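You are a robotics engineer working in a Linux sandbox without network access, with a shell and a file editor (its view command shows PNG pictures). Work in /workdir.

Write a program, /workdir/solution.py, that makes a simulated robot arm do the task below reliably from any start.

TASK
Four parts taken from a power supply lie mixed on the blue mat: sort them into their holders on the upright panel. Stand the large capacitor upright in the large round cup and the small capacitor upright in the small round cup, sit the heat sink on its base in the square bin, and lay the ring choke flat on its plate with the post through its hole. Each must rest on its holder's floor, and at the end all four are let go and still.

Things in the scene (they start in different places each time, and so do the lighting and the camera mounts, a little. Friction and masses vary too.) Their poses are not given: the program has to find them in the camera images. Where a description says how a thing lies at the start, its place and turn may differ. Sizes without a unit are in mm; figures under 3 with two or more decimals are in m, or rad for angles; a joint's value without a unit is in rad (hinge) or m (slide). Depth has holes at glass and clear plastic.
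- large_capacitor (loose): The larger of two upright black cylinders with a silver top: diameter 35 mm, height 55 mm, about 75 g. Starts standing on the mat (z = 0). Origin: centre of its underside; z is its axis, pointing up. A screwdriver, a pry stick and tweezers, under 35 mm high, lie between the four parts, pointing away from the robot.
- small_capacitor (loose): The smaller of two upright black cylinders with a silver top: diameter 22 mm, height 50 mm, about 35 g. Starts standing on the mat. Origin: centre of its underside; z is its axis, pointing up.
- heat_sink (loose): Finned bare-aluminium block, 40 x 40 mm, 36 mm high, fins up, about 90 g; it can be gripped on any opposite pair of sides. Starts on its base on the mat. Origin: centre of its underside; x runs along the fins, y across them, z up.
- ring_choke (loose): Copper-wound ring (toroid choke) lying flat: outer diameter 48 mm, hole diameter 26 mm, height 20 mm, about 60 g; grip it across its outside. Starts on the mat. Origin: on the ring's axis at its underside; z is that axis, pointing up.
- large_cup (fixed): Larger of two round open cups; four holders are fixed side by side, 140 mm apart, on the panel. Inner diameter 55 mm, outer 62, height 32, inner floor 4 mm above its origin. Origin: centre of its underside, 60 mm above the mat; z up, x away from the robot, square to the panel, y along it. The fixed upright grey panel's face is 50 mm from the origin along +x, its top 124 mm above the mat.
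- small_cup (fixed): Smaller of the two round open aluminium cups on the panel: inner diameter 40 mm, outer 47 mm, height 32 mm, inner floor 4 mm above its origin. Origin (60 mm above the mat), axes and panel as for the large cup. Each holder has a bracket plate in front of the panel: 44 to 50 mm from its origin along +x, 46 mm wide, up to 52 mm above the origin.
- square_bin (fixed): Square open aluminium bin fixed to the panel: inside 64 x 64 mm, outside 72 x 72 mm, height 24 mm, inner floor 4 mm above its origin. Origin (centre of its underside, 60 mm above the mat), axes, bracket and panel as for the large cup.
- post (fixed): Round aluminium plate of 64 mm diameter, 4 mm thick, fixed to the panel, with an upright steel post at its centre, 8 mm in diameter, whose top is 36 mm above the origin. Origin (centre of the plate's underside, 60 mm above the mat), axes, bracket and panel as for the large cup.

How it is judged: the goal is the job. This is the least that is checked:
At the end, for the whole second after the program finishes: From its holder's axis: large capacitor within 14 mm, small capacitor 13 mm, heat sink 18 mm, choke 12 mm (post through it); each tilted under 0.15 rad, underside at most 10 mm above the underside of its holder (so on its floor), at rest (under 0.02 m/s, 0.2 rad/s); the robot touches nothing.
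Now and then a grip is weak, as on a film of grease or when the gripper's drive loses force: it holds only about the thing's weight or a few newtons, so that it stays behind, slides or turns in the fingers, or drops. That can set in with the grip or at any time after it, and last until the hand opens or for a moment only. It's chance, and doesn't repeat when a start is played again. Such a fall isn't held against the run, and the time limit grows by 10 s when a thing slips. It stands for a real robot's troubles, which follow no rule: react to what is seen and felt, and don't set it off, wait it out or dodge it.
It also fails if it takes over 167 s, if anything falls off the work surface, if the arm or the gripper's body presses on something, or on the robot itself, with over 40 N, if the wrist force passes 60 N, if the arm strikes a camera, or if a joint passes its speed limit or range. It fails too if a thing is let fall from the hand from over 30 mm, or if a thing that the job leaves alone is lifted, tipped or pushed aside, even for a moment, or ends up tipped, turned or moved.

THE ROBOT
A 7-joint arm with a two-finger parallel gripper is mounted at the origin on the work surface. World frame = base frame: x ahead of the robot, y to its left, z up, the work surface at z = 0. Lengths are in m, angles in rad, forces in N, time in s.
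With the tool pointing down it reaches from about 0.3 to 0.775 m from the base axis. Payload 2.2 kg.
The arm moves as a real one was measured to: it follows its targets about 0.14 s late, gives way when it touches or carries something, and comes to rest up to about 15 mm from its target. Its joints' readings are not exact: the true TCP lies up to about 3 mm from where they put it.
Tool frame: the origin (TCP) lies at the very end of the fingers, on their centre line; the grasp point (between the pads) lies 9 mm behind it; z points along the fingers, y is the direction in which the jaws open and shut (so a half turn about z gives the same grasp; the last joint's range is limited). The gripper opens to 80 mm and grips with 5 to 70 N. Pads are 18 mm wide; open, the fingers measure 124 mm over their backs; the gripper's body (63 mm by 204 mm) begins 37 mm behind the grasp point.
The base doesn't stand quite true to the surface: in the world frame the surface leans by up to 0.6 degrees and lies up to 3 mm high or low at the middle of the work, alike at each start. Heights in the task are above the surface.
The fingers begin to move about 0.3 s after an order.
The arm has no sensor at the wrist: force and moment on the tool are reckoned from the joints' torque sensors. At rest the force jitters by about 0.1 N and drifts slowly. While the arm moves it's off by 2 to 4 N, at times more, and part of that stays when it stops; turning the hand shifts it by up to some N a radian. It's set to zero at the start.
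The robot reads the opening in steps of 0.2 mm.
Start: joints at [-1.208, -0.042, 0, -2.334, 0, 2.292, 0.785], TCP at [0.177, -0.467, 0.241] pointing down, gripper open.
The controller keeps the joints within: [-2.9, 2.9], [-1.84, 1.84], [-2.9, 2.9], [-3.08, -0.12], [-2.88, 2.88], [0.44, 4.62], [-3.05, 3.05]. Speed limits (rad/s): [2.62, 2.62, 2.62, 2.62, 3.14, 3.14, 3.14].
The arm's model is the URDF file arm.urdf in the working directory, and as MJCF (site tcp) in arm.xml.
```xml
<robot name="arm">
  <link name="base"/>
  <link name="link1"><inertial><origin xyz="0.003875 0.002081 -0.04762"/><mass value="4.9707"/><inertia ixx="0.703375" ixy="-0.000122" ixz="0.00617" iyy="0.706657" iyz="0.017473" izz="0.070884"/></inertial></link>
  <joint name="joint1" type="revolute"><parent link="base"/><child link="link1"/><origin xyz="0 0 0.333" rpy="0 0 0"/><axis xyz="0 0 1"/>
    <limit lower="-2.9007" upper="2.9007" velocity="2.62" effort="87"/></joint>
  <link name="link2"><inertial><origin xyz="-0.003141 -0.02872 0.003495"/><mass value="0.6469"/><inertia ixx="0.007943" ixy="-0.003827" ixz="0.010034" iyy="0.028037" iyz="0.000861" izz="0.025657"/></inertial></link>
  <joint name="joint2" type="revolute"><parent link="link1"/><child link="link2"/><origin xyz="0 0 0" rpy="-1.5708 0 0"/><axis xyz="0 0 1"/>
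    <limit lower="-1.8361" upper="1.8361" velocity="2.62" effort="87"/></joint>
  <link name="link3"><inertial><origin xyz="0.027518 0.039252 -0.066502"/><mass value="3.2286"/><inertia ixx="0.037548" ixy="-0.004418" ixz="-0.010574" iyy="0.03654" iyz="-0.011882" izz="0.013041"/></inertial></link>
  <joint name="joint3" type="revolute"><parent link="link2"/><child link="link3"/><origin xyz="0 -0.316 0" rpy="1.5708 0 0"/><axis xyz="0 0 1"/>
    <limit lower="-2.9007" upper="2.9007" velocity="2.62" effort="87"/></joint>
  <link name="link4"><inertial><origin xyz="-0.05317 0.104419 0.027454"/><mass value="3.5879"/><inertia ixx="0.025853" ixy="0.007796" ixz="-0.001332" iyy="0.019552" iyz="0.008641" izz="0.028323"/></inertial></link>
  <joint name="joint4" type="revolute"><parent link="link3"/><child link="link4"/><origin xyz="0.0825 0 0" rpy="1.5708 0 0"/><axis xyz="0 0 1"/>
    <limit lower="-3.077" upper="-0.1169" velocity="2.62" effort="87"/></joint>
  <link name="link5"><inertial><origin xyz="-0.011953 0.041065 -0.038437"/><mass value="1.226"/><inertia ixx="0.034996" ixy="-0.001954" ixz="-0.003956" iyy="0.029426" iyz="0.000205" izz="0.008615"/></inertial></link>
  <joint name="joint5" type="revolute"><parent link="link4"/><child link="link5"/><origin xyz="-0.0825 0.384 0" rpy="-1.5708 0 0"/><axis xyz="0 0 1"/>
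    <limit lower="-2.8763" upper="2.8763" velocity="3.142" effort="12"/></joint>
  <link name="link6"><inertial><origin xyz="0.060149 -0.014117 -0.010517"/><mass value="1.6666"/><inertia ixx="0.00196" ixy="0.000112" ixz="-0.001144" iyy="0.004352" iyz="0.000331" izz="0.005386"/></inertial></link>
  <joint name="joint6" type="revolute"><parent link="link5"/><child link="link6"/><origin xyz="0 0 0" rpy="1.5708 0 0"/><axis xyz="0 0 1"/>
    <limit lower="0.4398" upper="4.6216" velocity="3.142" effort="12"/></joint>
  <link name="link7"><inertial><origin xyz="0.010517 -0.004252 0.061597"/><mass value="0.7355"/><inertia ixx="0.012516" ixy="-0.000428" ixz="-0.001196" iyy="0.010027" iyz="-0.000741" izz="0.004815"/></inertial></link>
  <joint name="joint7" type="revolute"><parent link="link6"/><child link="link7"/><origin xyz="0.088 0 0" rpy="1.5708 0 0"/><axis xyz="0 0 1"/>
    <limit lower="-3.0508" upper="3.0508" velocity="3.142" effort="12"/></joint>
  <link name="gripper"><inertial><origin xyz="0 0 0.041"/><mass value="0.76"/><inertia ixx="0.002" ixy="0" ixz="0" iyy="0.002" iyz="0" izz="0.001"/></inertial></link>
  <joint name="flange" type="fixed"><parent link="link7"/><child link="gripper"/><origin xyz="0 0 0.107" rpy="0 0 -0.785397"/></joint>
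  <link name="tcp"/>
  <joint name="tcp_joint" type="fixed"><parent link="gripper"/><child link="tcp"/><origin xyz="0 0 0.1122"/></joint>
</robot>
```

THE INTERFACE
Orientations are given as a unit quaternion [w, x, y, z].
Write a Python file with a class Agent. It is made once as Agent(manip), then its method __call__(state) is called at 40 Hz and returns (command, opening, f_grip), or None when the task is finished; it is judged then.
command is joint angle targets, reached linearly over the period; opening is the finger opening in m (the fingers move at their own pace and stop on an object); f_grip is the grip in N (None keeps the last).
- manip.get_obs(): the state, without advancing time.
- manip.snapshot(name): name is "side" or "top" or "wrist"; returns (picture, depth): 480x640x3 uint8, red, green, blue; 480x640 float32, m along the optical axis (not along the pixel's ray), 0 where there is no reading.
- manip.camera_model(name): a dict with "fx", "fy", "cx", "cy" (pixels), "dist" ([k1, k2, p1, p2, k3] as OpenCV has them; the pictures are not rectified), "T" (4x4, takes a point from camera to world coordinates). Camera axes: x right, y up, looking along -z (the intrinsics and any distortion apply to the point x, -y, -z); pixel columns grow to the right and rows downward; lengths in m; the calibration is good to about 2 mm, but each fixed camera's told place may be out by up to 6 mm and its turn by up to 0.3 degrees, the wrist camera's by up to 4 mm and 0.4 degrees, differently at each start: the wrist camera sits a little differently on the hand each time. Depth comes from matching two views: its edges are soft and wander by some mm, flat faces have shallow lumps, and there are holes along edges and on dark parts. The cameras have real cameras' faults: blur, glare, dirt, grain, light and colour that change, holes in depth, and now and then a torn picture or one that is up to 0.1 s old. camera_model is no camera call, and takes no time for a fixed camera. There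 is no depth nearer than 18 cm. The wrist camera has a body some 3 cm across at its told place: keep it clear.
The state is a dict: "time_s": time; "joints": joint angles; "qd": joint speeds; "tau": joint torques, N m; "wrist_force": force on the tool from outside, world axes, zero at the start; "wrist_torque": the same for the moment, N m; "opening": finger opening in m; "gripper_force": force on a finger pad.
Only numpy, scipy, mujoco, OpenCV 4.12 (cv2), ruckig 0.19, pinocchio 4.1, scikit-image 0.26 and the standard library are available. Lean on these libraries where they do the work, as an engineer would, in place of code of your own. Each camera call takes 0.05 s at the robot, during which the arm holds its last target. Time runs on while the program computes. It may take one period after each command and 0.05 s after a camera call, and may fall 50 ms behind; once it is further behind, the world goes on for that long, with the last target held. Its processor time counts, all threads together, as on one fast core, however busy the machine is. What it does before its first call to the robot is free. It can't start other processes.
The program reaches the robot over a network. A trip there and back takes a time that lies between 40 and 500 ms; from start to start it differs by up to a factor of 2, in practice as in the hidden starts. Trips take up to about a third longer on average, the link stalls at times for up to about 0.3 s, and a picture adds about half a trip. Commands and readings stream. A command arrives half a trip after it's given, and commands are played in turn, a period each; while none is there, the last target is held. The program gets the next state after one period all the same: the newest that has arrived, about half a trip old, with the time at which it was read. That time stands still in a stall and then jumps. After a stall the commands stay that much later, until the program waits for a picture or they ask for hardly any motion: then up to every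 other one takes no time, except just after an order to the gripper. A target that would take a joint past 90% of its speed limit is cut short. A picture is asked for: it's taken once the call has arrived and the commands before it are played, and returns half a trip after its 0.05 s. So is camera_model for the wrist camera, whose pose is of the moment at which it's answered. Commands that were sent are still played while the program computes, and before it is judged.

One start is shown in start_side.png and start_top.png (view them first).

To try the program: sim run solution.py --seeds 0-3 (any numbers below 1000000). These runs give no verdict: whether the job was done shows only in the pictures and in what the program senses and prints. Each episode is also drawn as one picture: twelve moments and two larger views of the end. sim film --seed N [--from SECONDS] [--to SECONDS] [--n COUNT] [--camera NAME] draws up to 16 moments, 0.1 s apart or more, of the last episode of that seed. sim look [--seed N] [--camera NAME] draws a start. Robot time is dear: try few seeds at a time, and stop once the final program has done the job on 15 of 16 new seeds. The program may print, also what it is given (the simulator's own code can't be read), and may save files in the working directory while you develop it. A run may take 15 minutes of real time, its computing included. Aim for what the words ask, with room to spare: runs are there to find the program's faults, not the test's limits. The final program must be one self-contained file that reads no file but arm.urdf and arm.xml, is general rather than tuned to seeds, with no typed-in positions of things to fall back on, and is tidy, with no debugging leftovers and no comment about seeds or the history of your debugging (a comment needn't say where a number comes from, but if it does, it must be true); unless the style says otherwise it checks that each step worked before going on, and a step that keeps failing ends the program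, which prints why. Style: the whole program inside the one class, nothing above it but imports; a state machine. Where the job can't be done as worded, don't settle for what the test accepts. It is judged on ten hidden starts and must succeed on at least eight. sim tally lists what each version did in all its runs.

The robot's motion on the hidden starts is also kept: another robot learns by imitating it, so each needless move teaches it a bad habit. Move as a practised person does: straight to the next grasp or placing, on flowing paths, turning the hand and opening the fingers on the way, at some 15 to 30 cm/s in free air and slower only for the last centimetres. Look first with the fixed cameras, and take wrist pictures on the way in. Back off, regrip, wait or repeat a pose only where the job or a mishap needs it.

View /workdir/start_side.png

View /workdir/start_top.png

```bash
cd /workdir; ls -la; cat arm.xml; sim --help; sim run --help; sim look --help; sim film --help; nproc; python --version
```

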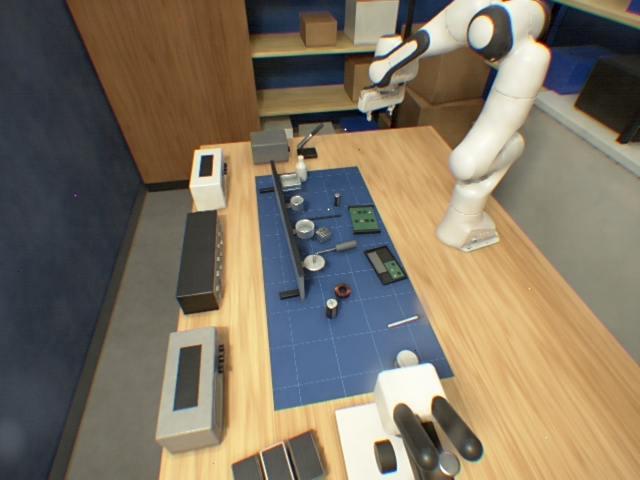

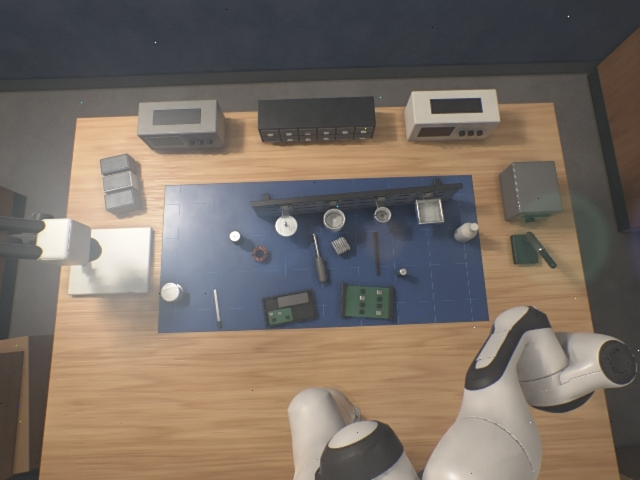

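```text
total 752
drwxr-xr-x  3 agent agent   4096 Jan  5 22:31 .
drwxr-xr-x 23 root  root    4096 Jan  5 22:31 ..
-rw-r--r--  1 agent agent   3568 Jan  1  1970 arm.urdf
-rw-r--r--  1 agent agent   2534 Jan  1  1970 arm.xml
drwxr-xr-x  2 agent agent   4096 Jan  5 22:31 pics
-rw-r--r--  1 agent agent 397066 Jan  1  1970 start_side.png
-rw-r--r--  1 agent agent 351416 Jan  1  1970 start_top.png
<mujoco model="arm">
  <compiler angle="radian" eulerseq="XYZ"/>
  <worldbody>
    <body name="link1" pos="0 0 0.333" euler="0 0 0">
      <joint name="joint1" axis="0 0 1" range="-2.9007 2.9007" armature="0.258"/>
      <inertial pos="0.003875 0.002081 -0.04762" mass="4.9707" fullinertia="0.703375 0.706657 0.070884 -0.000122 0.00617 0.017473"/>
      <body name="link2" pos="0 0 0" euler="-1.5708 0 0">
        <joint name="joint2" axis="0 0 1" range="-1.8361 1.8361" armature="0.307"/>
        <inertial pos="-0.003141 -0.02872 0.003495" mass="0.6469" fullinertia="0.007943 0.028037 0.025657 -0.003827 0.010034 0.000861"/>
        <body name="link3" pos="0 -0.316 0" euler="1.5708 0 0">
          <joint name="joint3" axis="0 0 1" range="-2.9007 2.9007" armature="0.185"/>
          <inertial pos="0.027518 0.039252 -0.066502" mass="3.2286" fullinertia="0.037548 0.03654 0.013041 -0.004418 -0.010574 -0.011882"/>
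          <body name="link4" pos="0.0825 0 0" euler="1.5708 0 0">
            <joint name="joint4" axis="0 0 1" range="-3.077 -0.1169" armature="0.19"/>
            <inertial pos="-0.05317 0.104419 0.027454" mass="3.5879" fullinertia="0.025853 0.019552 0.028323 0.007796 -0.001332 0.008641"/>
            <body name="link5" pos="-0.0825 0.384 0" euler="-1.5708 0 0">
              <joint name="joint5" axis="0 0 1" range="-2.8763 2.8763" armature="0.03"/>
              <inertial pos="-0.011953 0.041065 -0.038437" mass="1.226" fullinertia="0.034996 0.029426 0.008615 -0.001954 -0.003956 0.000205"/>
              <body name="link6" pos="0 0 0" euler="1.5708 0 0">
                <joint name="joint6" axis="0 0 1" range="0.4398 4.6216" armature="0.056"/>
                <inertial pos="0.060149 -0.014117 -0.010517" mass="1.6666" fullinertia="0.00196 0.004352 0.005386 0.000112 -0.001144 0.000331"/>
                <body name="link7" pos="0.088 0 0" euler="1.5708 0 0">
                  <joint name="joint7" axis="0 0 1" range="-3.0508 3.0508" armature="0.037"/>
                  <inertial pos="0.010517 -0.004252 0.061597" mass="0.7355" fullinertia="0.012516 0.010027 0.004815 -0.000428 -0.001196 -0.000741"/>
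                  <body name="gripper" pos="0 0 0.107" euler="0 0 -0.785397">
                    <inertial pos="0 0 0.041" mass="0.76" diaginertia="0.002 0.002 0.001"/>
                    <site name="tcp" pos="0 0 0.1122"/>
                  </body>
                </body>
              </body>
            </body>
          </body>
        </body>
      </body>
    </body>
  </worldbody>
</mujoco>usage: sim [-h] {run,look,film,tally} ...

positional arguments:
  {run,look,film,tally}

options:
  -h, --help            show this help message and exit
usage: sim run [-h] [--seeds SEEDS] [--film] program

positional arguments:
  program

options:
  -h, --help     show this help message and exit
  --seeds SEEDS
  --film
usage: sim look [-h] [--seed SEED] [--camera CAMERA]

options:
  -h, --help       show this help message and exit
  --seed SEED
  --camera CAMERA
usage: sim film [-h] [--seed SEED] [--from START] [--to STOP] [--n N]
                [--camera CAMERA]

options:
  -h, --help       show this help message and exit
  --seed SEED
  --from START
  --to STOP
  --n N
  --camera CAMERA
4
Python 3.13.15
```

```bash
cd /workdir; mkdir -p dev data; cat > dev/grab.py <<'E'
import numpy as np, pickle, os, time
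class Agent:
    def __init__(s, m):
        s.m=m
    def __call__(s, st):
        d={'st':st}
        for n in ['top','side','wrist']:
            t=s.m.get_obs()['time_s']
            d[n]=[s.m.snapshot(n) for _ in range(3 if n!='wrist' else 1)]
            t1=s.m.get_obs()['time_s']
            d[n+'_m']=s.m.camera_model(n)
            print(n,t,t1,s.m.get_obs()['time_s'])
        k=str(abs(hash(d['top_m']['T'].tobytes() if hasattr(d['top_m']['T'],'tobytes') else str(d['top_m']['T'])))%100000)
        print(k, st, d['top_m'], d['side_m'], d['wrist_m'])
        pickle.dump(d,open('/workdir/data/g%s.pkl'%k,'wb'))
        return None
E
sim run dev/grab.py --seeds 0-5; ls data pics
```

```text
seed 0: ran (3.26 s)
  peaks (forces smoothed over 0.04 s; joint_speed as a share of its limit): {'wrist_N': 0.05, 'joint_speed': 0.0}
  printed:
    top 0.0 0.7167 0.7167
    side 0.7167 1.4917 1.4917
    wrist 1.4917 1.7333 1.8833
    95464 {'time_s': 0.0, 'joints': array([-1.20811207e+00, -4.08125124e-02,  1.26913845e-04, -2.33397202e+00,
           -2.48506160e-07,  2.29222537e+00,  7.85423285e-01]), 'qd': array([-0.00128649, -0.00010638, -0.00090156,  0.00037143,  0.0009497 ,
            0.00204497,  0.00033836]), 'tau': array([  0.07417139, -26.7974938 ,   0.0823708 ,  20.87531972,
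             0.47389872,   2.32579861,  -0.04726828]), 'wrist_force': array([0., 0., 0.]), 'wrist_torque': array([-0.00192778, -0.00124696, -0.00289968]), 'gripper_force': 0.0, 'opening': 0.080496} {'fx': 392.41, 'fy': 391.91, 'cx': 322.59, 'cy': 239.52, 'dist': array([-5.412e-02,  6.110e-02, -9.800e-04, -9.000e-05, -2.060e-02]), 'T': array([[-0.02510143,  0.9776586 , -0.20869496,  0.27299477],
           [-0.99967827, -0.02530902,  0.00167596,  0.00140291],
           [-0.00364335,  0.20866988,  0.97797935,  1.18374507],
           [ 0.        ,  0.        ,  0.        ,  1.        ]])} {'fx': 346.98, 'fy': 346.98, 'cx': 322.05333333333334, 'cy': 235.42, 'dist': array([0., 0., 0., 0., 0.]), 'T': array([[-0.98824994, -0.09120025,  0.12265627,  0.65239972],
           [ 0.15143886, -0.69289556,  0.70495533,  0.80551771],
           [ 0.02069588,  0.71524699,  0.69856526,  0.86191425],
           [ 0.        ,  0.        ,  0.        ,  1.        ]])} {'fx': 271.32, 'fy': 289.6, 'cx': 330.74, 'cy': 229.74, 'dist': array([0., 0., 0., 0., 0.]), 'T': array([[-9.35326122e-01,  3.34947499e-01,  1.13908816e-01,
             1.85575097e-01],
           [-3.53785406e-01, -8.86395092e-01, -2.98562602e-01,
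            -5.37301821e-01],
           [ 9.65419158e-04, -3.19552677e-01,  9.47568021e-01,
             3.33172428e-01],
           [ 0.00000000e+00,  0.00000000e+00,  0.00000000e+00,
             1.00000000e+00]])}
seed 1: ran (2.51 s)
  peaks (forces smoothed over 0.04 s; joint_speed as a share of its limit): {'wrist_N': 0.05, 'joint_speed': 0.0}
  printed:
    top 0.0 0.4417 0.4417
    side 0.4417 0.9333 0.9333
    wrist 0.9333 1.0917 1.175
    95928 {'time_s': 0.0, 'joints': array([-1.20809711e+00, -4.07988037e-02,  1.06052979e-04, -2.33398691e+00,
            3.97706775e-06,  2.29226494e+00,  7.85393718e-01]), 'qd': array([-0.00110326,  0.00035897,  0.00148907,  0.00145543,  0.00110699,
            0.00109385,  0.00069735]), 'tau': array([  0.07801595, -26.76888658,   0.09612333,  20.90937342,
             0.49938167,   2.33678579,  -0.04771619]), 'wrist_force': array([0., 0., 0.]), 'wrist_torque': array([ 0.00286143, -0.00654683,  0.00193695]), 'gripper_force': 0.0, 'opening': 0.080496} {'fx': 392.41, 'fy': 391.91, 'cx': 322.59, 'cy': 239.52, 'dist': array([-5.412e-02,  6.110e-02, -9.800e-04, -9.000e-05, -2.060e-02]), 'T': array([[-3.99654446e-02,  9.75699054e-01, -2.15439362e-01,
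             2.54702809e-01],
           [-9.99152600e-01, -4.11470640e-02, -1.00062248e-03,
             1.16242751e-02],
           [-9.84100361e-03,  2.15216808e-01,  9.76516708e-01,
             1.20555886e+00],
           [ 0.00000000e+00,  0.00000000e+00,  0.00000000e+00,
             1.00000000e+00]])} {'fx': 346.98, 'fy': 346.98, 'cx': 322.05333333333334, 'cy': 235.42, 'dist': array([0., 0., 0., 0., 0.]), 'T': array([[-0.98262005, -0.1379723 ,  0.12418323,  0.6516814 ],
           [ 0.1853009 , -0.68935696,  0.70032176,  0.82016235],
           [-0.01101843,  0.71116147,  0.70294236,  0.87743355],
           [ 0.        ,  0.        ,  0.        ,  1.        ]])} {'fx': 271.32, 'fy': 289.6, 'cx': 330.74, 'cy': 229.74, 'dist': array([0., 0., 0., 0., 0.]), 'T': array([[-9.35326177e-01,  3.34947414e-01,  1.13908619e-01,
             1.85574370e-01],
           [-3.53785262e-01, -8.86395233e-01, -2.98562353e-01,
            -5.37302214e-01],
           [ 9.65369279e-04, -3.19552375e-01,  9.47568123e-01,
             3.33174643e-01],
           [ 0.00000000e+00,  0.00000000e+00,  0.00000000e+00,
             1.00000000e+00]])}
seed 2: ran (2.71 s)
  peaks (forces smoothed over 0.04 s; joint_speed as a share of its limit): {'wrist_N': 0.05, 'joint_speed': 0.0}
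  printed:
    top 0.0 0.525 0.525
    side 0.525 1.0833 1.0833
    wrist 1.0833 1.2667 1.3583
    31055 {'time_s': 0.0, 'joints': array([-1.20807698e+00, -4.07982917e-02,  1.15673639e-04, -2.33397341e+00,
           -1.22973500e-05,  2.29227694e+00,  7.85403687e-01]), 'qd': array([ 0.00074764,  0.00085891,  0.0008871 , -0.00054207,  0.00095231,
            0.0004545 ,  0.00031002]), 'tau': array([  0.0736553 , -26.79514476,   0.05336758,  20.87500769,
             0.48173597,   2.32774015,  -0.07821151]), 'wrist_force': array([0., 0., 0.]), 'wrist_torque': array([ 0.00072064,  0.00375964, -0.00204764]), 'gripper_force': 0.0, 'opening': 0.080496} {'fx': 392.41, 'fy': 391.91, 'cx': 322.59, 'cy': 239.52, 'dist': array([-5.412e-02,  6.110e-02, -9.800e-04, -9.000e-05, -2.060e-02]), 'T': array([[-0.1043743 ,  0.9718721 , -0.21111755,  0.26600205],
           [-0.99453679, -0.10165257,  0.02373459,  0.02808853],
           [ 0.00160635,  0.21244145,  0.97717248,  1.21240917],
           [ 0.        ,  0.        ,  0.        ,  1.        ]])} {'fx': 346.98, 'fy': 346.98, 'cx': 322.05333333333334, 'cy': 235.42, 'dist': array([0., 0., 0., 0., 0.]), 'T': array([[-0.99012494, -0.09319467,  0.1047251 ,  0.64884044],
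           [ 0.13994979, -0.70060678,  0.69968865,  0.8232039 ],
           [ 0.00816387,  0.70743544,  0.70673082,  0.8996527 ],
           [ 0.        ,  0.        ,  0.        ,  1.        ]])} {'fx': 271.32, 'fy': 289.6, 'cx': 330.74, 'cy': 229.74, 'dist': array([0., 0., 0., 0., 0.]), 'T': array([[-9.35326207e-01,  3.34947358e-01,  1.13908529e-01,
             1.85572244e-01],
           [-3.53785180e-01, -8.86395292e-01, -2.98562276e-01,
            -5.37300869e-01],
           [ 9.65337950e-04, -3.19552271e-01,  9.47568158e-01,
             3.33177503e-01],
           [ 0.00000000e+00,  0.00000000e+00,  0.00000000e+00,
             1.00000000e+00]])}
seed 3: ran (3.06 s)
  peaks (forces smoothed over 0.04 s; joint_speed as a share of its limit): {'wrist_N': 0.05, 'joint_speed': 0.0}
  printed:
    top 0.0 0.625 0.625
    side 0.625 1.3417 1.3417
    wrist 1.3417 1.575 1.7
    67563 {'time_s': 0.0, 'joints': array([-1.20809148e+00, -4.08009832e-02,  1.00733244e-04, -2.33397511e+00,
            2.41095334e-05,  2.29225705e+00,  7.85408404e-01]), 'qd': array([ 9.35760651e-05,  1.10621195e-03, -1.11096301e-04, -2.50324357e-04,
            3.45241270e-04, -6.19682449e-04,  1.46613665e-04]), 'tau': array([  0.10269909, -26.78292849,   0.06830309,  20.84888206,
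             0.48099224,   2.34434449,  -0.04174574]), 'wrist_force': array([0., 0., 0.]), 'wrist_torque': array([-0.00190441, -0.00264747, -0.00404844]), 'gripper_force': 0.0, 'opening': 0.080496} {'fx': 392.41, 'fy': 391.91, 'cx': 322.59, 'cy': 239.52, 'dist': array([-5.412e-02,  6.110e-02, -9.800e-04, -9.000e-05, -2.060e-02]), 'T': array([[ 0.02299232,  0.98300278, -0.18214522,  0.28007685],
           [-0.99970692,  0.02122574, -0.01164249,  0.01209178],
           [-0.00757843,  0.18235953,  0.98320271,  1.21100701],
           [ 0.        ,  0.        ,  0.        ,  1.        ]])} {'fx': 346.98, 'fy': 346.98, 'cx': 322.05333333333334, 'cy': 235.42, 'dist': array([0., 0., 0., 0., 0.]), 'T': array([[-0.98864461, -0.09418977,  0.11709023,  0.63194976],
           [ 0.14991347, -0.672027  ,  0.72519353,  0.82937092],
           [ 0.01038198,  0.73451208,  0.67851619,  0.86274217],
           [ 0.        ,  0.        ,  0.        ,  1.        ]])} {'fx': 271.32, 'fy': 289.6, 'cx': 330.74, 'cy': 229.74, 'dist': array([0., 0., 0., 0., 0.]), 'T': array([[-9.35326166e-01,  3.34947399e-01,  1.13908753e-01,
             1.85574082e-01],
           [-3.53785291e-01, -8.86395190e-01, -2.98562449e-01,
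            -5.37301224e-01],
           [ 9.65455045e-04, -3.19552512e-01,  9.47568077e-01,
             3.33173801e-01],
           [ 0.00000000e+00,  0.00000000e+00,  0.00000000e+00,
             1.00000000e+00]])}
seed 4: ran (2.94 s)
  peaks (forces smoothed over 0.04 s; joint_speed as a share of its limit): {'wrist_N': 0.05, 'joint_speed': 0.0}
  printed:
    top 0.0 0.575 0.575
    side 0.575 1.2583 1.2583
    wrist 1.2583 1.475 1.5917
    91357 {'time_s': 0.0, 'joints': array([-1.20809358e+00, -4.07981739e-02,  1.11449632e-04, -2.33396312e+00,
            7.09739059e-06,  2.29225603e+00,  7.85375943e-01]), 'qd': array([-0.00039575, -0.00014387, -0.00043907,  0.00066695,  0.00082582,
           -0.00010827,  0.00014336]), 'tau': array([  0.0839215 , -26.81829672,   0.05784908,  20.88025392,
             0.46797846,   2.36540097,  -0.0851416 ]), 'wrist_force': array([0., 0., 0.]), 'wrist_torque': array([ 0.00751965, -0.00540093,  0.00807524]), 'gripper_force': 0.0, 'opening': 0.080496} {'fx': 392.41, 'fy': 391.91, 'cx': 322.59, 'cy': 239.52, 'dist': array([-5.412e-02,  6.110e-02, -9.800e-04, -9.000e-05, -2.060e-02]), 'T': array([[ 8.68612157e-02,  9.72027603e-01, -2.18214271e-01,
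             2.57255927e-01],
           [-9.96220417e-01,  8.47294335e-02, -1.91260102e-02,
            -7.04632510e-04],
           [-1.01838340e-04,  2.19050820e-01,  9.75713446e-01,
             1.20659850e+00],
           [ 0.00000000e+00,  0.00000000e+00,  0.00000000e+00,
             1.00000000e+00]])} {'fx': 346.98, 'fy': 346.98, 'cx': 322.05333333333334, 'cy': 235.42, 'dist': array([0., 0., 0., 0., 0.]), 'T': array([[-0.97786066, -0.13938418,  0.15607879,  0.66704396],
           [ 0.2089359 , -0.69165511,  0.69134579,  0.79187205],
           [ 0.01159003,  0.70865031,  0.70546467,  0.8916449 ],
           [ 0.        ,  0.        ,  0.        ,  1.        ]])} {'fx': 271.32, 'fy': 289.6, 'cx': 330.74, 'cy': 229.74, 'dist': array([0., 0., 0., 0., 0.]), 'T': array([[-9.35326201e-01,  3.34947308e-01,  1.13908728e-01,
             1.85574781e-01],
           [-3.53785196e-01, -8.86395173e-01, -2.98562610e-01,
            -5.37303011e-01],
           [ 9.65404206e-04, -3.19552653e-01,  9.47568029e-01,
             3.33174567e-01],
           [ 0.00000000e+00,  0.00000000e+00,  0.00000000e+00,
             1.00000000e+00]])}
seed 5: ran (3.1 s)
  peaks (forces smoothed over 0.04 s; joint_speed as a share of its limit): {'wrist_N': 0.05, 'joint_speed': 0.0}
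  printed:
    top 0.0 0.6417 0.6417
    side 0.6417 1.3667 1.3667
    wrist 1.3667 1.6167 1.7333
    99493 {'time_s': 0.0, 'joints': array([-1.20809036e+00, -4.08140350e-02,  1.07560116e-04, -2.33399793e+00,
            9.93898329e-06,  2.29223724e+00,  7.85371413e-01]), 'qd': array([-0.00064806, -0.00069816,  0.00051722,  0.0003519 ,  0.00089756,
           -0.00143763, -0.00058313]), 'tau': array([  0.0958535 , -26.82524493,   0.08406805,  20.83571433,
             0.46281622,   2.32063559,  -0.0355941 ]), 'wrist_force': array([0., 0., 0.]), 'wrist_torque': array([-0.0006355 ,  0.00170102,  0.00272676]), 'gripper_force': 0.0, 'opening': 0.080496} {'fx': 392.41, 'fy': 391.91, 'cx': 322.59, 'cy': 239.52, 'dist': array([-5.412e-02,  6.110e-02, -9.800e-04, -9.000e-05, -2.060e-02]), 'T': array([[-0.10521713,  0.97327656, -0.20411295,  0.26642388],
           [-0.99444071, -0.10382775,  0.01753484,  0.02288405],
           [-0.00412634,  0.20482319,  0.97879029,  1.19527706],
           [ 0.        ,  0.        ,  0.        ,  1.        ]])} {'fx': 346.98, 'fy': 346.98, 'cx': 322.05333333333334, 'cy': 235.42, 'dist': array([0., 0., 0., 0., 0.]), 'T': array([[-0.98484803, -0.13027659,  0.11446558,  0.63402758],
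           [ 0.17282045, -0.68246371,  0.71019461,  0.81760343],
           [-0.01440313,  0.71921575,  0.6946375 ,  0.88149867],
           [ 0.        ,  0.        ,  0.        ,  1.        ]])} {'fx': 271.32, 'fy': 289.6, 'cx': 330.74, 'cy': 229.74, 'dist': array([0., 0., 0., 0., 0.]), 'T': array([[-9.35326307e-01,  3.34947082e-01,  1.13908525e-01,
             1.85572498e-01],
           [-3.53784917e-01, -8.86395361e-01, -2.98562382e-01,
            -5.37300524e-01],
           [ 9.65389612e-04, -3.19552368e-01,  9.47568125e-01,
             3.33176092e-01],
           [ 0.00000000e+00,  0.00000000e+00,  0.00000000e+00,
             1.00000000e+00]])}
6 run
data:
g31055.pkl
g67563.pkl
g91357.pkl
g95464.pkl
g95928.pkl
g99493.pkl

pics:
```

```bash
cd /workdir; i=0; for k in 95464 95928 31055 67563 91357 99493; do mv data/g$k.pkl data/s$i.pkl; i=$((i+1)); done
cat > dev/u.py <<'E'
import numpy as np, cv2, pickle
def cloud(depth,m):
    K=np.array([[m['fx'],0,m['cx']],[0,m['fy'],m['cy']],[0,0,1]])
    u,v=np.meshgrid(np.arange(640.),np.arange(480.))
    n=cv2.undistortPoints(np.stack([u,v],-1).reshape(-1,1,2),K,np.array(m['dist'])).reshape(480,640,2)
    p=np.stack([n[...,0]*depth,-n[...,1]*depth,-depth],-1)
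    return p@m['T'][:3,:3].T+m['T'][:3,3]
def proj(P,m):
    K=np.array([[m['fx'],0,m['cx']],[0,m['fy'],m['cy']],[0,0,1]])
    c=(P.reshape(-1,3)-m['T'][:3,3])@m['T'][:3,:3]*[1,-1,-1]
    return cv2.projectPoints(c,np.zeros(3),np.zeros(3),K,np.array(m['dist']))[0].reshape(P.shape[:-1]+(2,))
def hcol(z,valid,lo=-.01,hi=.13):
    c=cv2.applyColorMap(np.clip((z-lo)/(hi-lo)*255,0,255).astype(np.uint8),cv2.COLORMAP_TURBO); c[~valid]=0; return c
E
cat > dev/v1.py <<'E'
from u import *
for cam,(a,b,c,d) in dict(top=(160,340,190,490),side=(150,350,220,420)).items():
  rows=[]
  for s in range(6):
    D=pickle.load(open(f'../data/s{s}.pkl','rb'))
    im,dp=D[cam][0];P=cloud(dp,D[cam+'_m'])
    r=np.hstack([im[a:b,c:d,::-1],hcol(P[...,2],dp>0)[a:b,c:d]])
    rows.append(cv2.resize(r,None,fx=3,fy=3,interpolation=cv2.INTER_NEAREST))
  cv2.imwrite(f'../pics/{cam}a.png',np.vstack(rows[:3]));cv2.imwrite(f'../pics/{cam}b.png',np.vstack(rows[3:]))
cv2.imwrite('../pics/w.png',np.hstack([D['wrist'][0][0][...,::-1],hcol(D['wrist'][0][1],D['wrist'][0][1]>0,0,1)]))
E
cd dev; python v1.py
```

View /workdir/pics/topa.png

View /workdir/pics/topb.png

View /workdir/pics/sidea.png

View /workdir/pics/w.png

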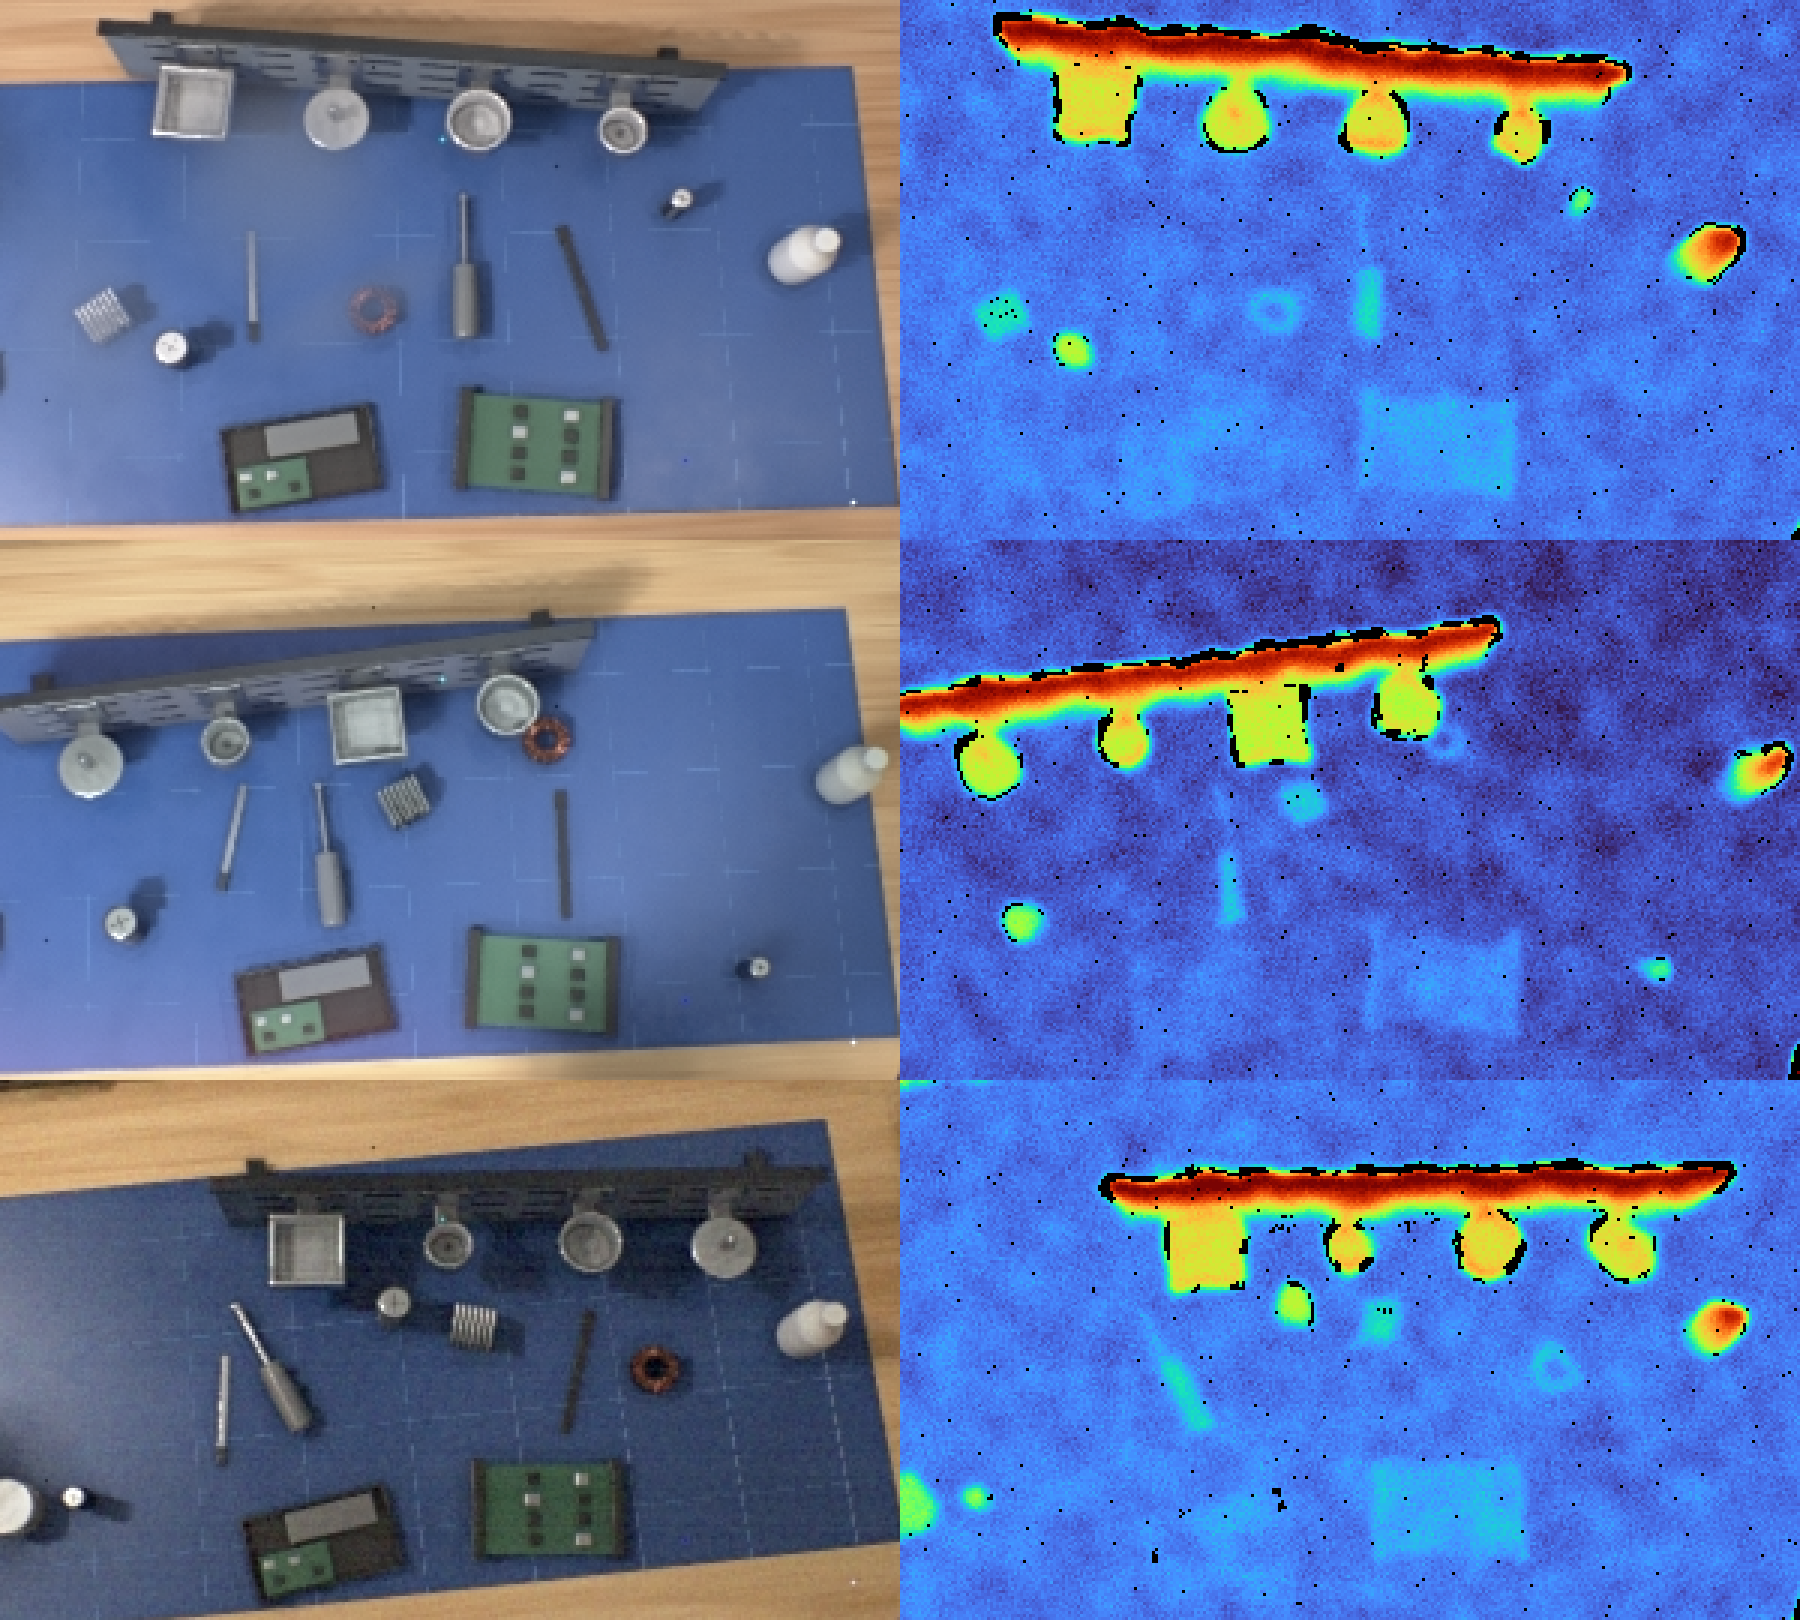

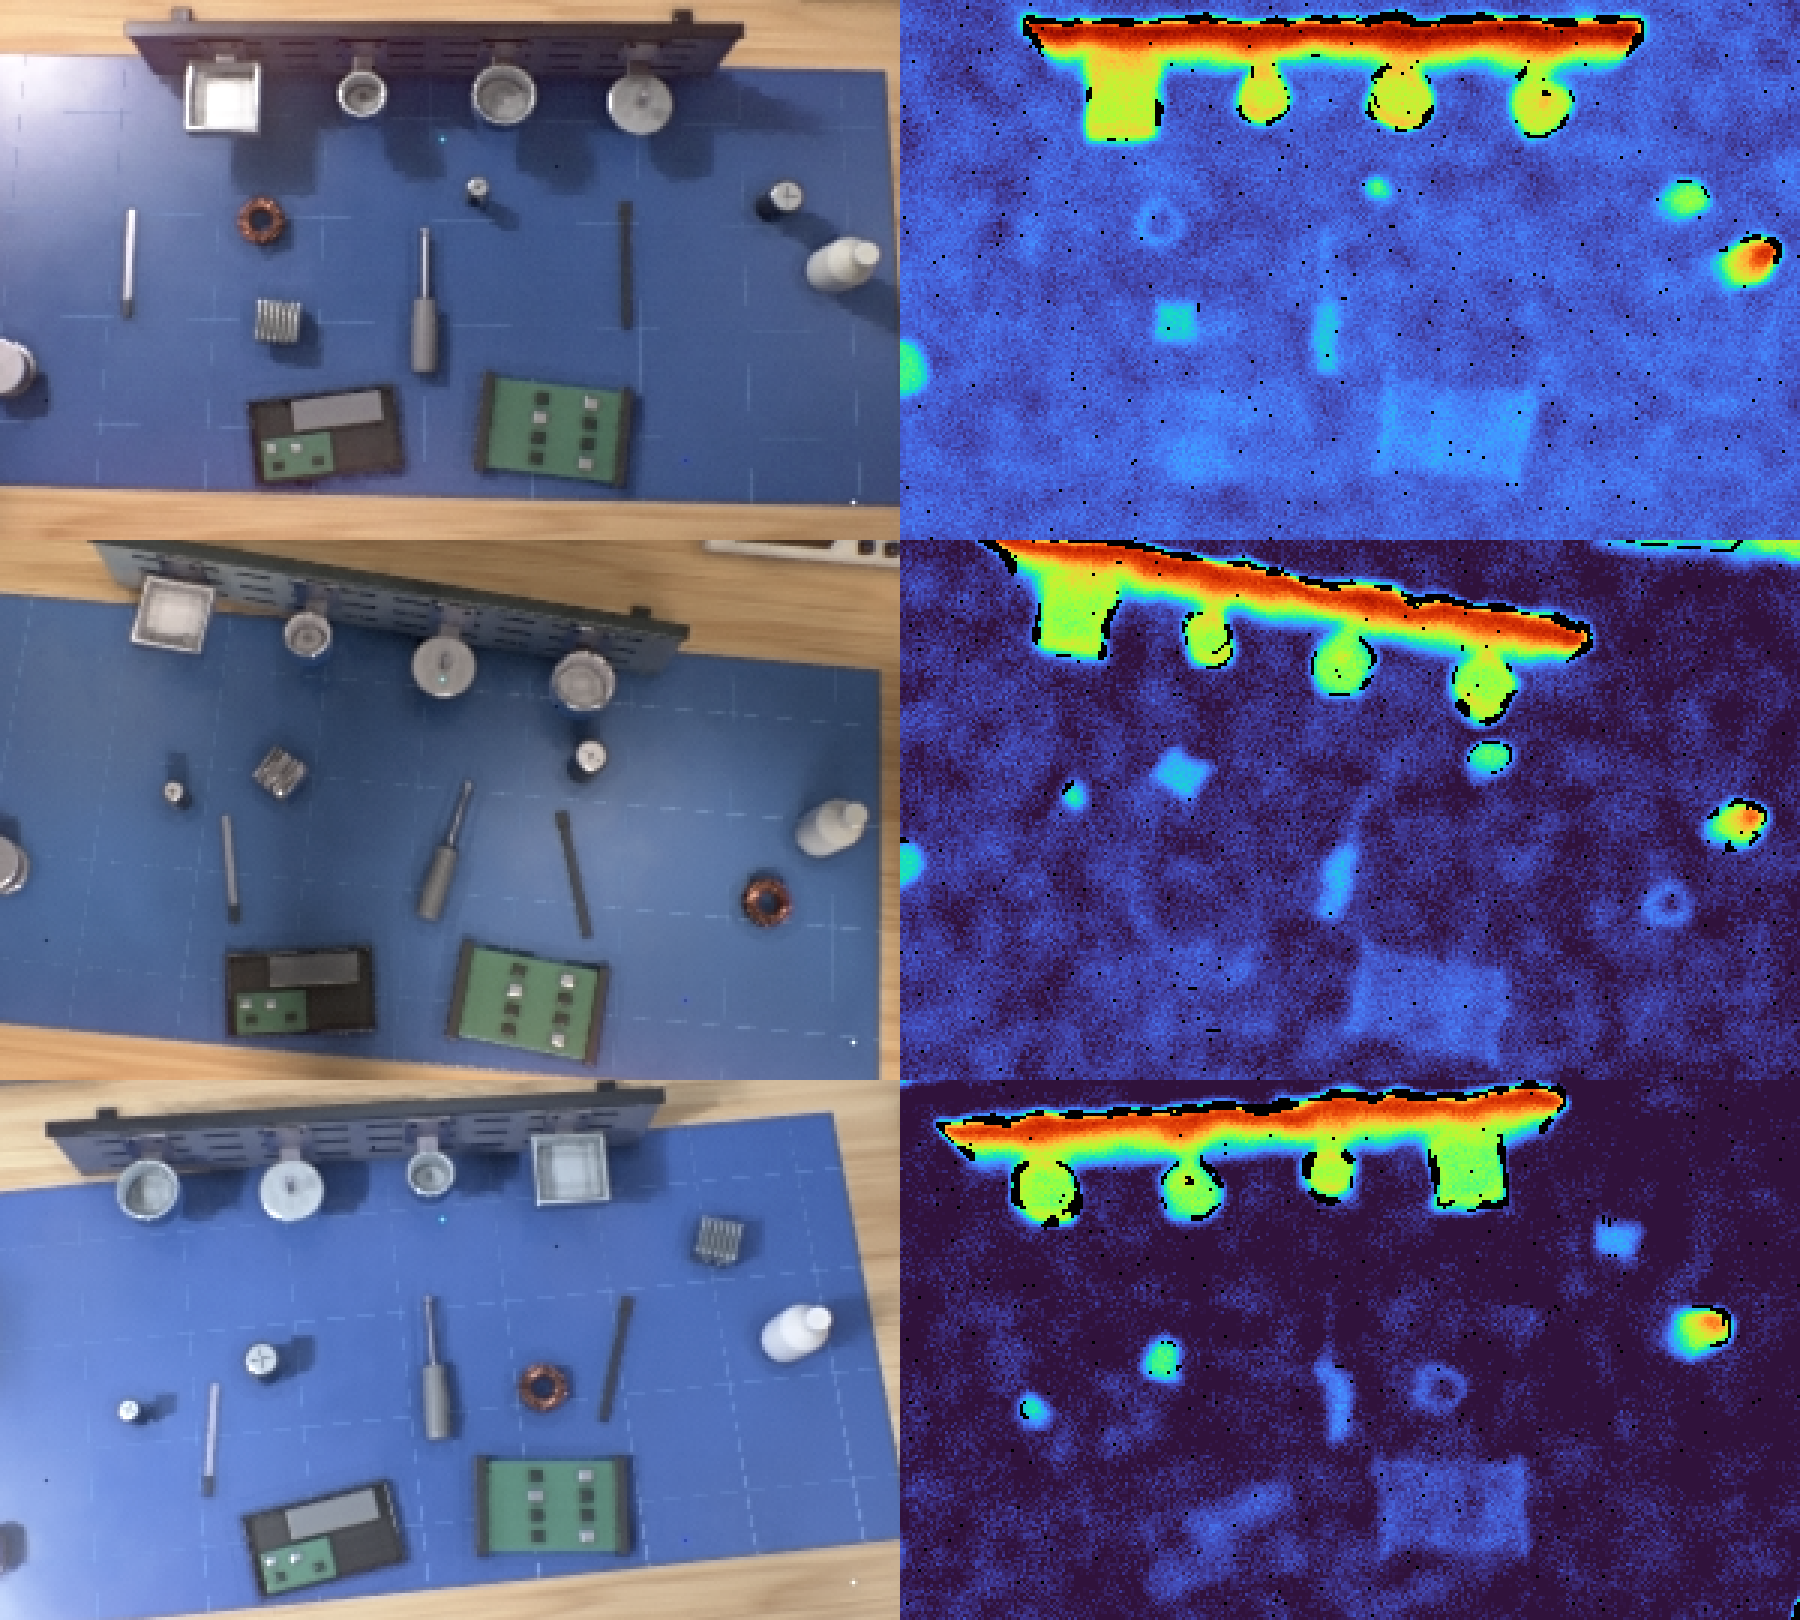

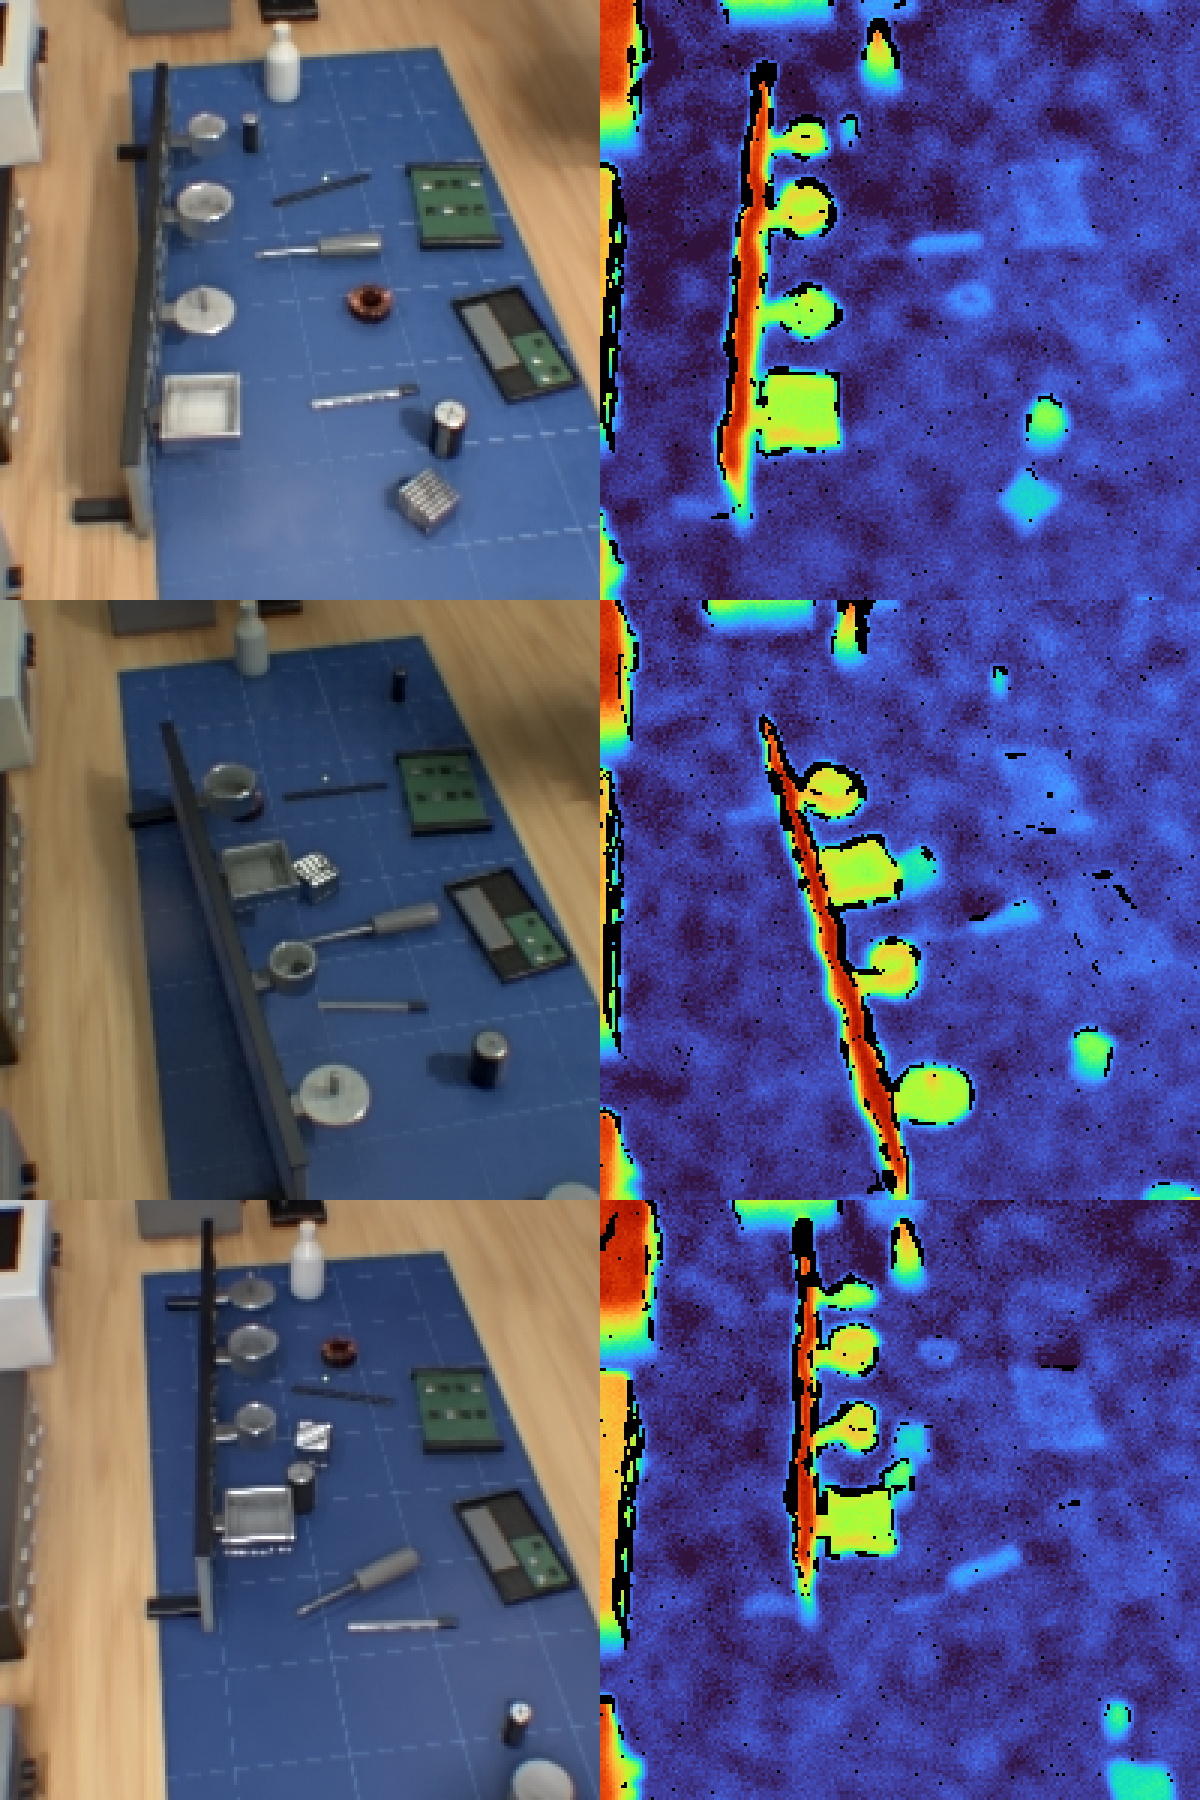

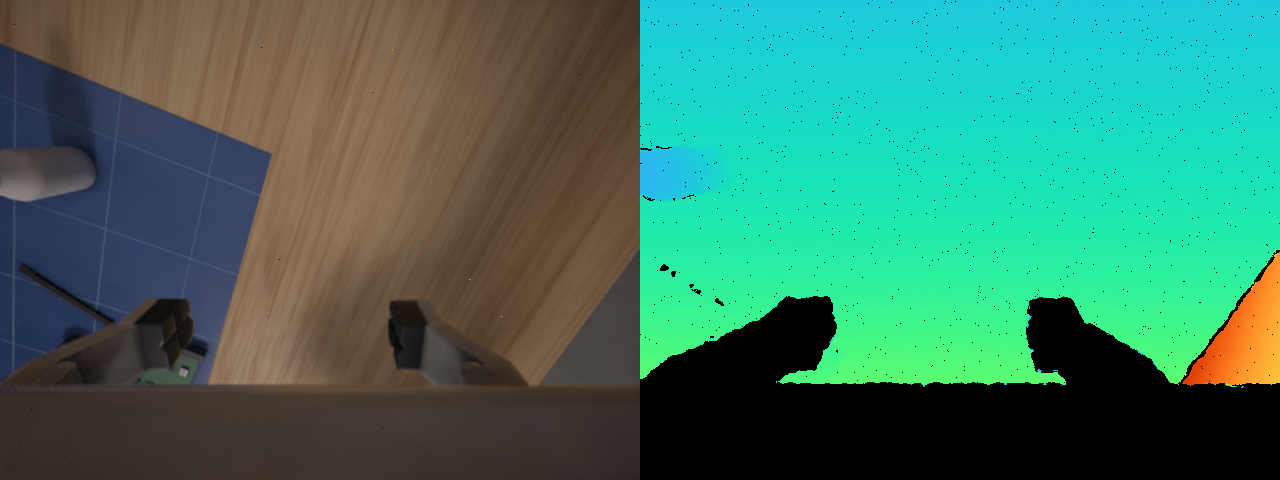

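```bash
cd /workdir; cat > dev/grab.py <<'E'
import numpy as np, pickle
class Agent:
    def __init__(s, m):
        s.m=m
    def __call__(s, st):
        d={'st':st}
        for n,c in [('top',2),('side',1)]:
            d[n]=[s.m.snapshot(n) for _ in range(c)]
            d[n+'_m']=s.m.camera_model(n)
        k=int(abs(d['top_m']['T'][0,3])*1e9)%1000000
        print('KEY',k)
        pickle.dump(d,open('/workdir/data/g%s.pkl'%k,'wb'))
E
cat > dev/ren.py <<'E'
import sys,re,os
pre=sys.argv[1]
for l in sys.stdin:
    m=re.match(r'seed (\d+)',l)
    if m: s=m[1]
    m=re.search(r'KEY (\d+)',l)
    if m and os.path.exists(f'/workdir/data/g{m[1]}.pkl'): os.rename(f'/workdir/data/g{m[1]}.pkl',f'/workdir/data/{pre}{s}.pkl')
    elif len(sys.argv)<3: print(l,end='')
E
sim run dev/grab.py --seeds 6-23 | python dev/ren.py s q
cat > dev/mot.py <<'E'
import numpy as np, pickle, mujoco
from scipy.spatial.transform import Rotation as R
class Agent:
    def __init__(s, m):
        s.m=m; s.M=mujoco.MjModel.from_xml_path('arm.xml'); s.D=mujoco.MjData(s.M); s.g=None; s.log=[]; s.pics=[]
    def fk(s,q):
        s.D.qpos[:]=q; mujoco.mj_kinematics(s.M,s.D); mujoco.mj_comPos(s.M,s.D)
        return s.D.site_xpos[0].copy(), s.D.site_xmat[0].reshape(3,3).copy()
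    def ik(s,p,yaw,q):
        Rt=R.from_euler('xz',[np.pi,yaw]).as_matrix(); q=q.copy(); J=np.zeros((6,7))
        for _ in range(4):
            pc,Rc=s.fk(q); e=np.r_[p-pc,R.from_matrix(Rt@Rc.T).as_rotvec(),-q[2]]
            mujoco.mj_jacSite(s.M,s.D,J[:3],J[3:],0)
            q+=np.linalg.solve(np.vstack([J,np.eye(7)[2]]),e)
        return q
    def run(s):
        q=s.st['joints'].copy(); p,_=s.fk(q); a=np.r_[p,-1.208]
        for b,T,pic in [([.48,-.2,.16,0],2,1),([.48,-.2,.10,0],.8,1),([.484,-.196,.10,0],.4,0),([.55,0,.18,0],1.3,1),([.45,.03,.12,.8],1.2,1),([.42,.25,.14,0],1.3,1),([.42,.25,.09,0],1,1)]:
            b=np.array(b); n=int(T*40)
            for i in range(1,n+1):
                u=i/n; x=a+(b-a)*(10*u**3-15*u**4+6*u**5); q=s.ik(x[:3],x[3],q); yield q
            for i in range(30): yield q
            a=b
            if pic: s.pics.append((s.m.snapshot('wrist'),s.m.get_obs(),s.m.camera_model('wrist'),s.m.get_obs()))
    def __call__(s, st):
        s.st=st
        if s.g is None: s.g=s.run()
        q=next(s.g,None)
        if q is None:
            k=int(abs(s.m.camera_model('top')['T'][0,3])*1e9)%1000000; print('KEY',k)
            pickle.dump((s.log,s.pics),open('/workdir/data/g%s.pkl'%k,'wb')); return None
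        s.log.append((st,q)); n=len(s.log)
        return q,(.08 if n<150 or n>300 else .02),20
E
sim run dev/mot.py --seeds 0 | python dev/ren.py m; ls data pics
```

```text
seed 0: ran (16.97 s)
  peaks (forces smoothed over 0.04 s; joint_speed as a share of its limit): {'wrist_N': 1.34, 'joint_speed': 0.58}
  printed:
seed 0 drawn, picture: /workdir/pics/film_25_0.png
1 run
data:
m0.pkl
s0.pkl
s1.pkl
s10.pkl
s11.pkl
s12.pkl
s13.pkl
s14.pkl
s15.pkl
s16.pkl
s17.pkl
s18.pkl
s19.pkl
s2.pkl
s20.pkl
s21.pkl
s22.pkl
s23.pkl
s3.pkl
s4.pkl
s5.pkl
s6.pkl
s7.pkl
s8.pkl
s9.pkl

pics:
film_25_0.png
sidea.png
sideb.png
topa.png
topb.png
w.png
```

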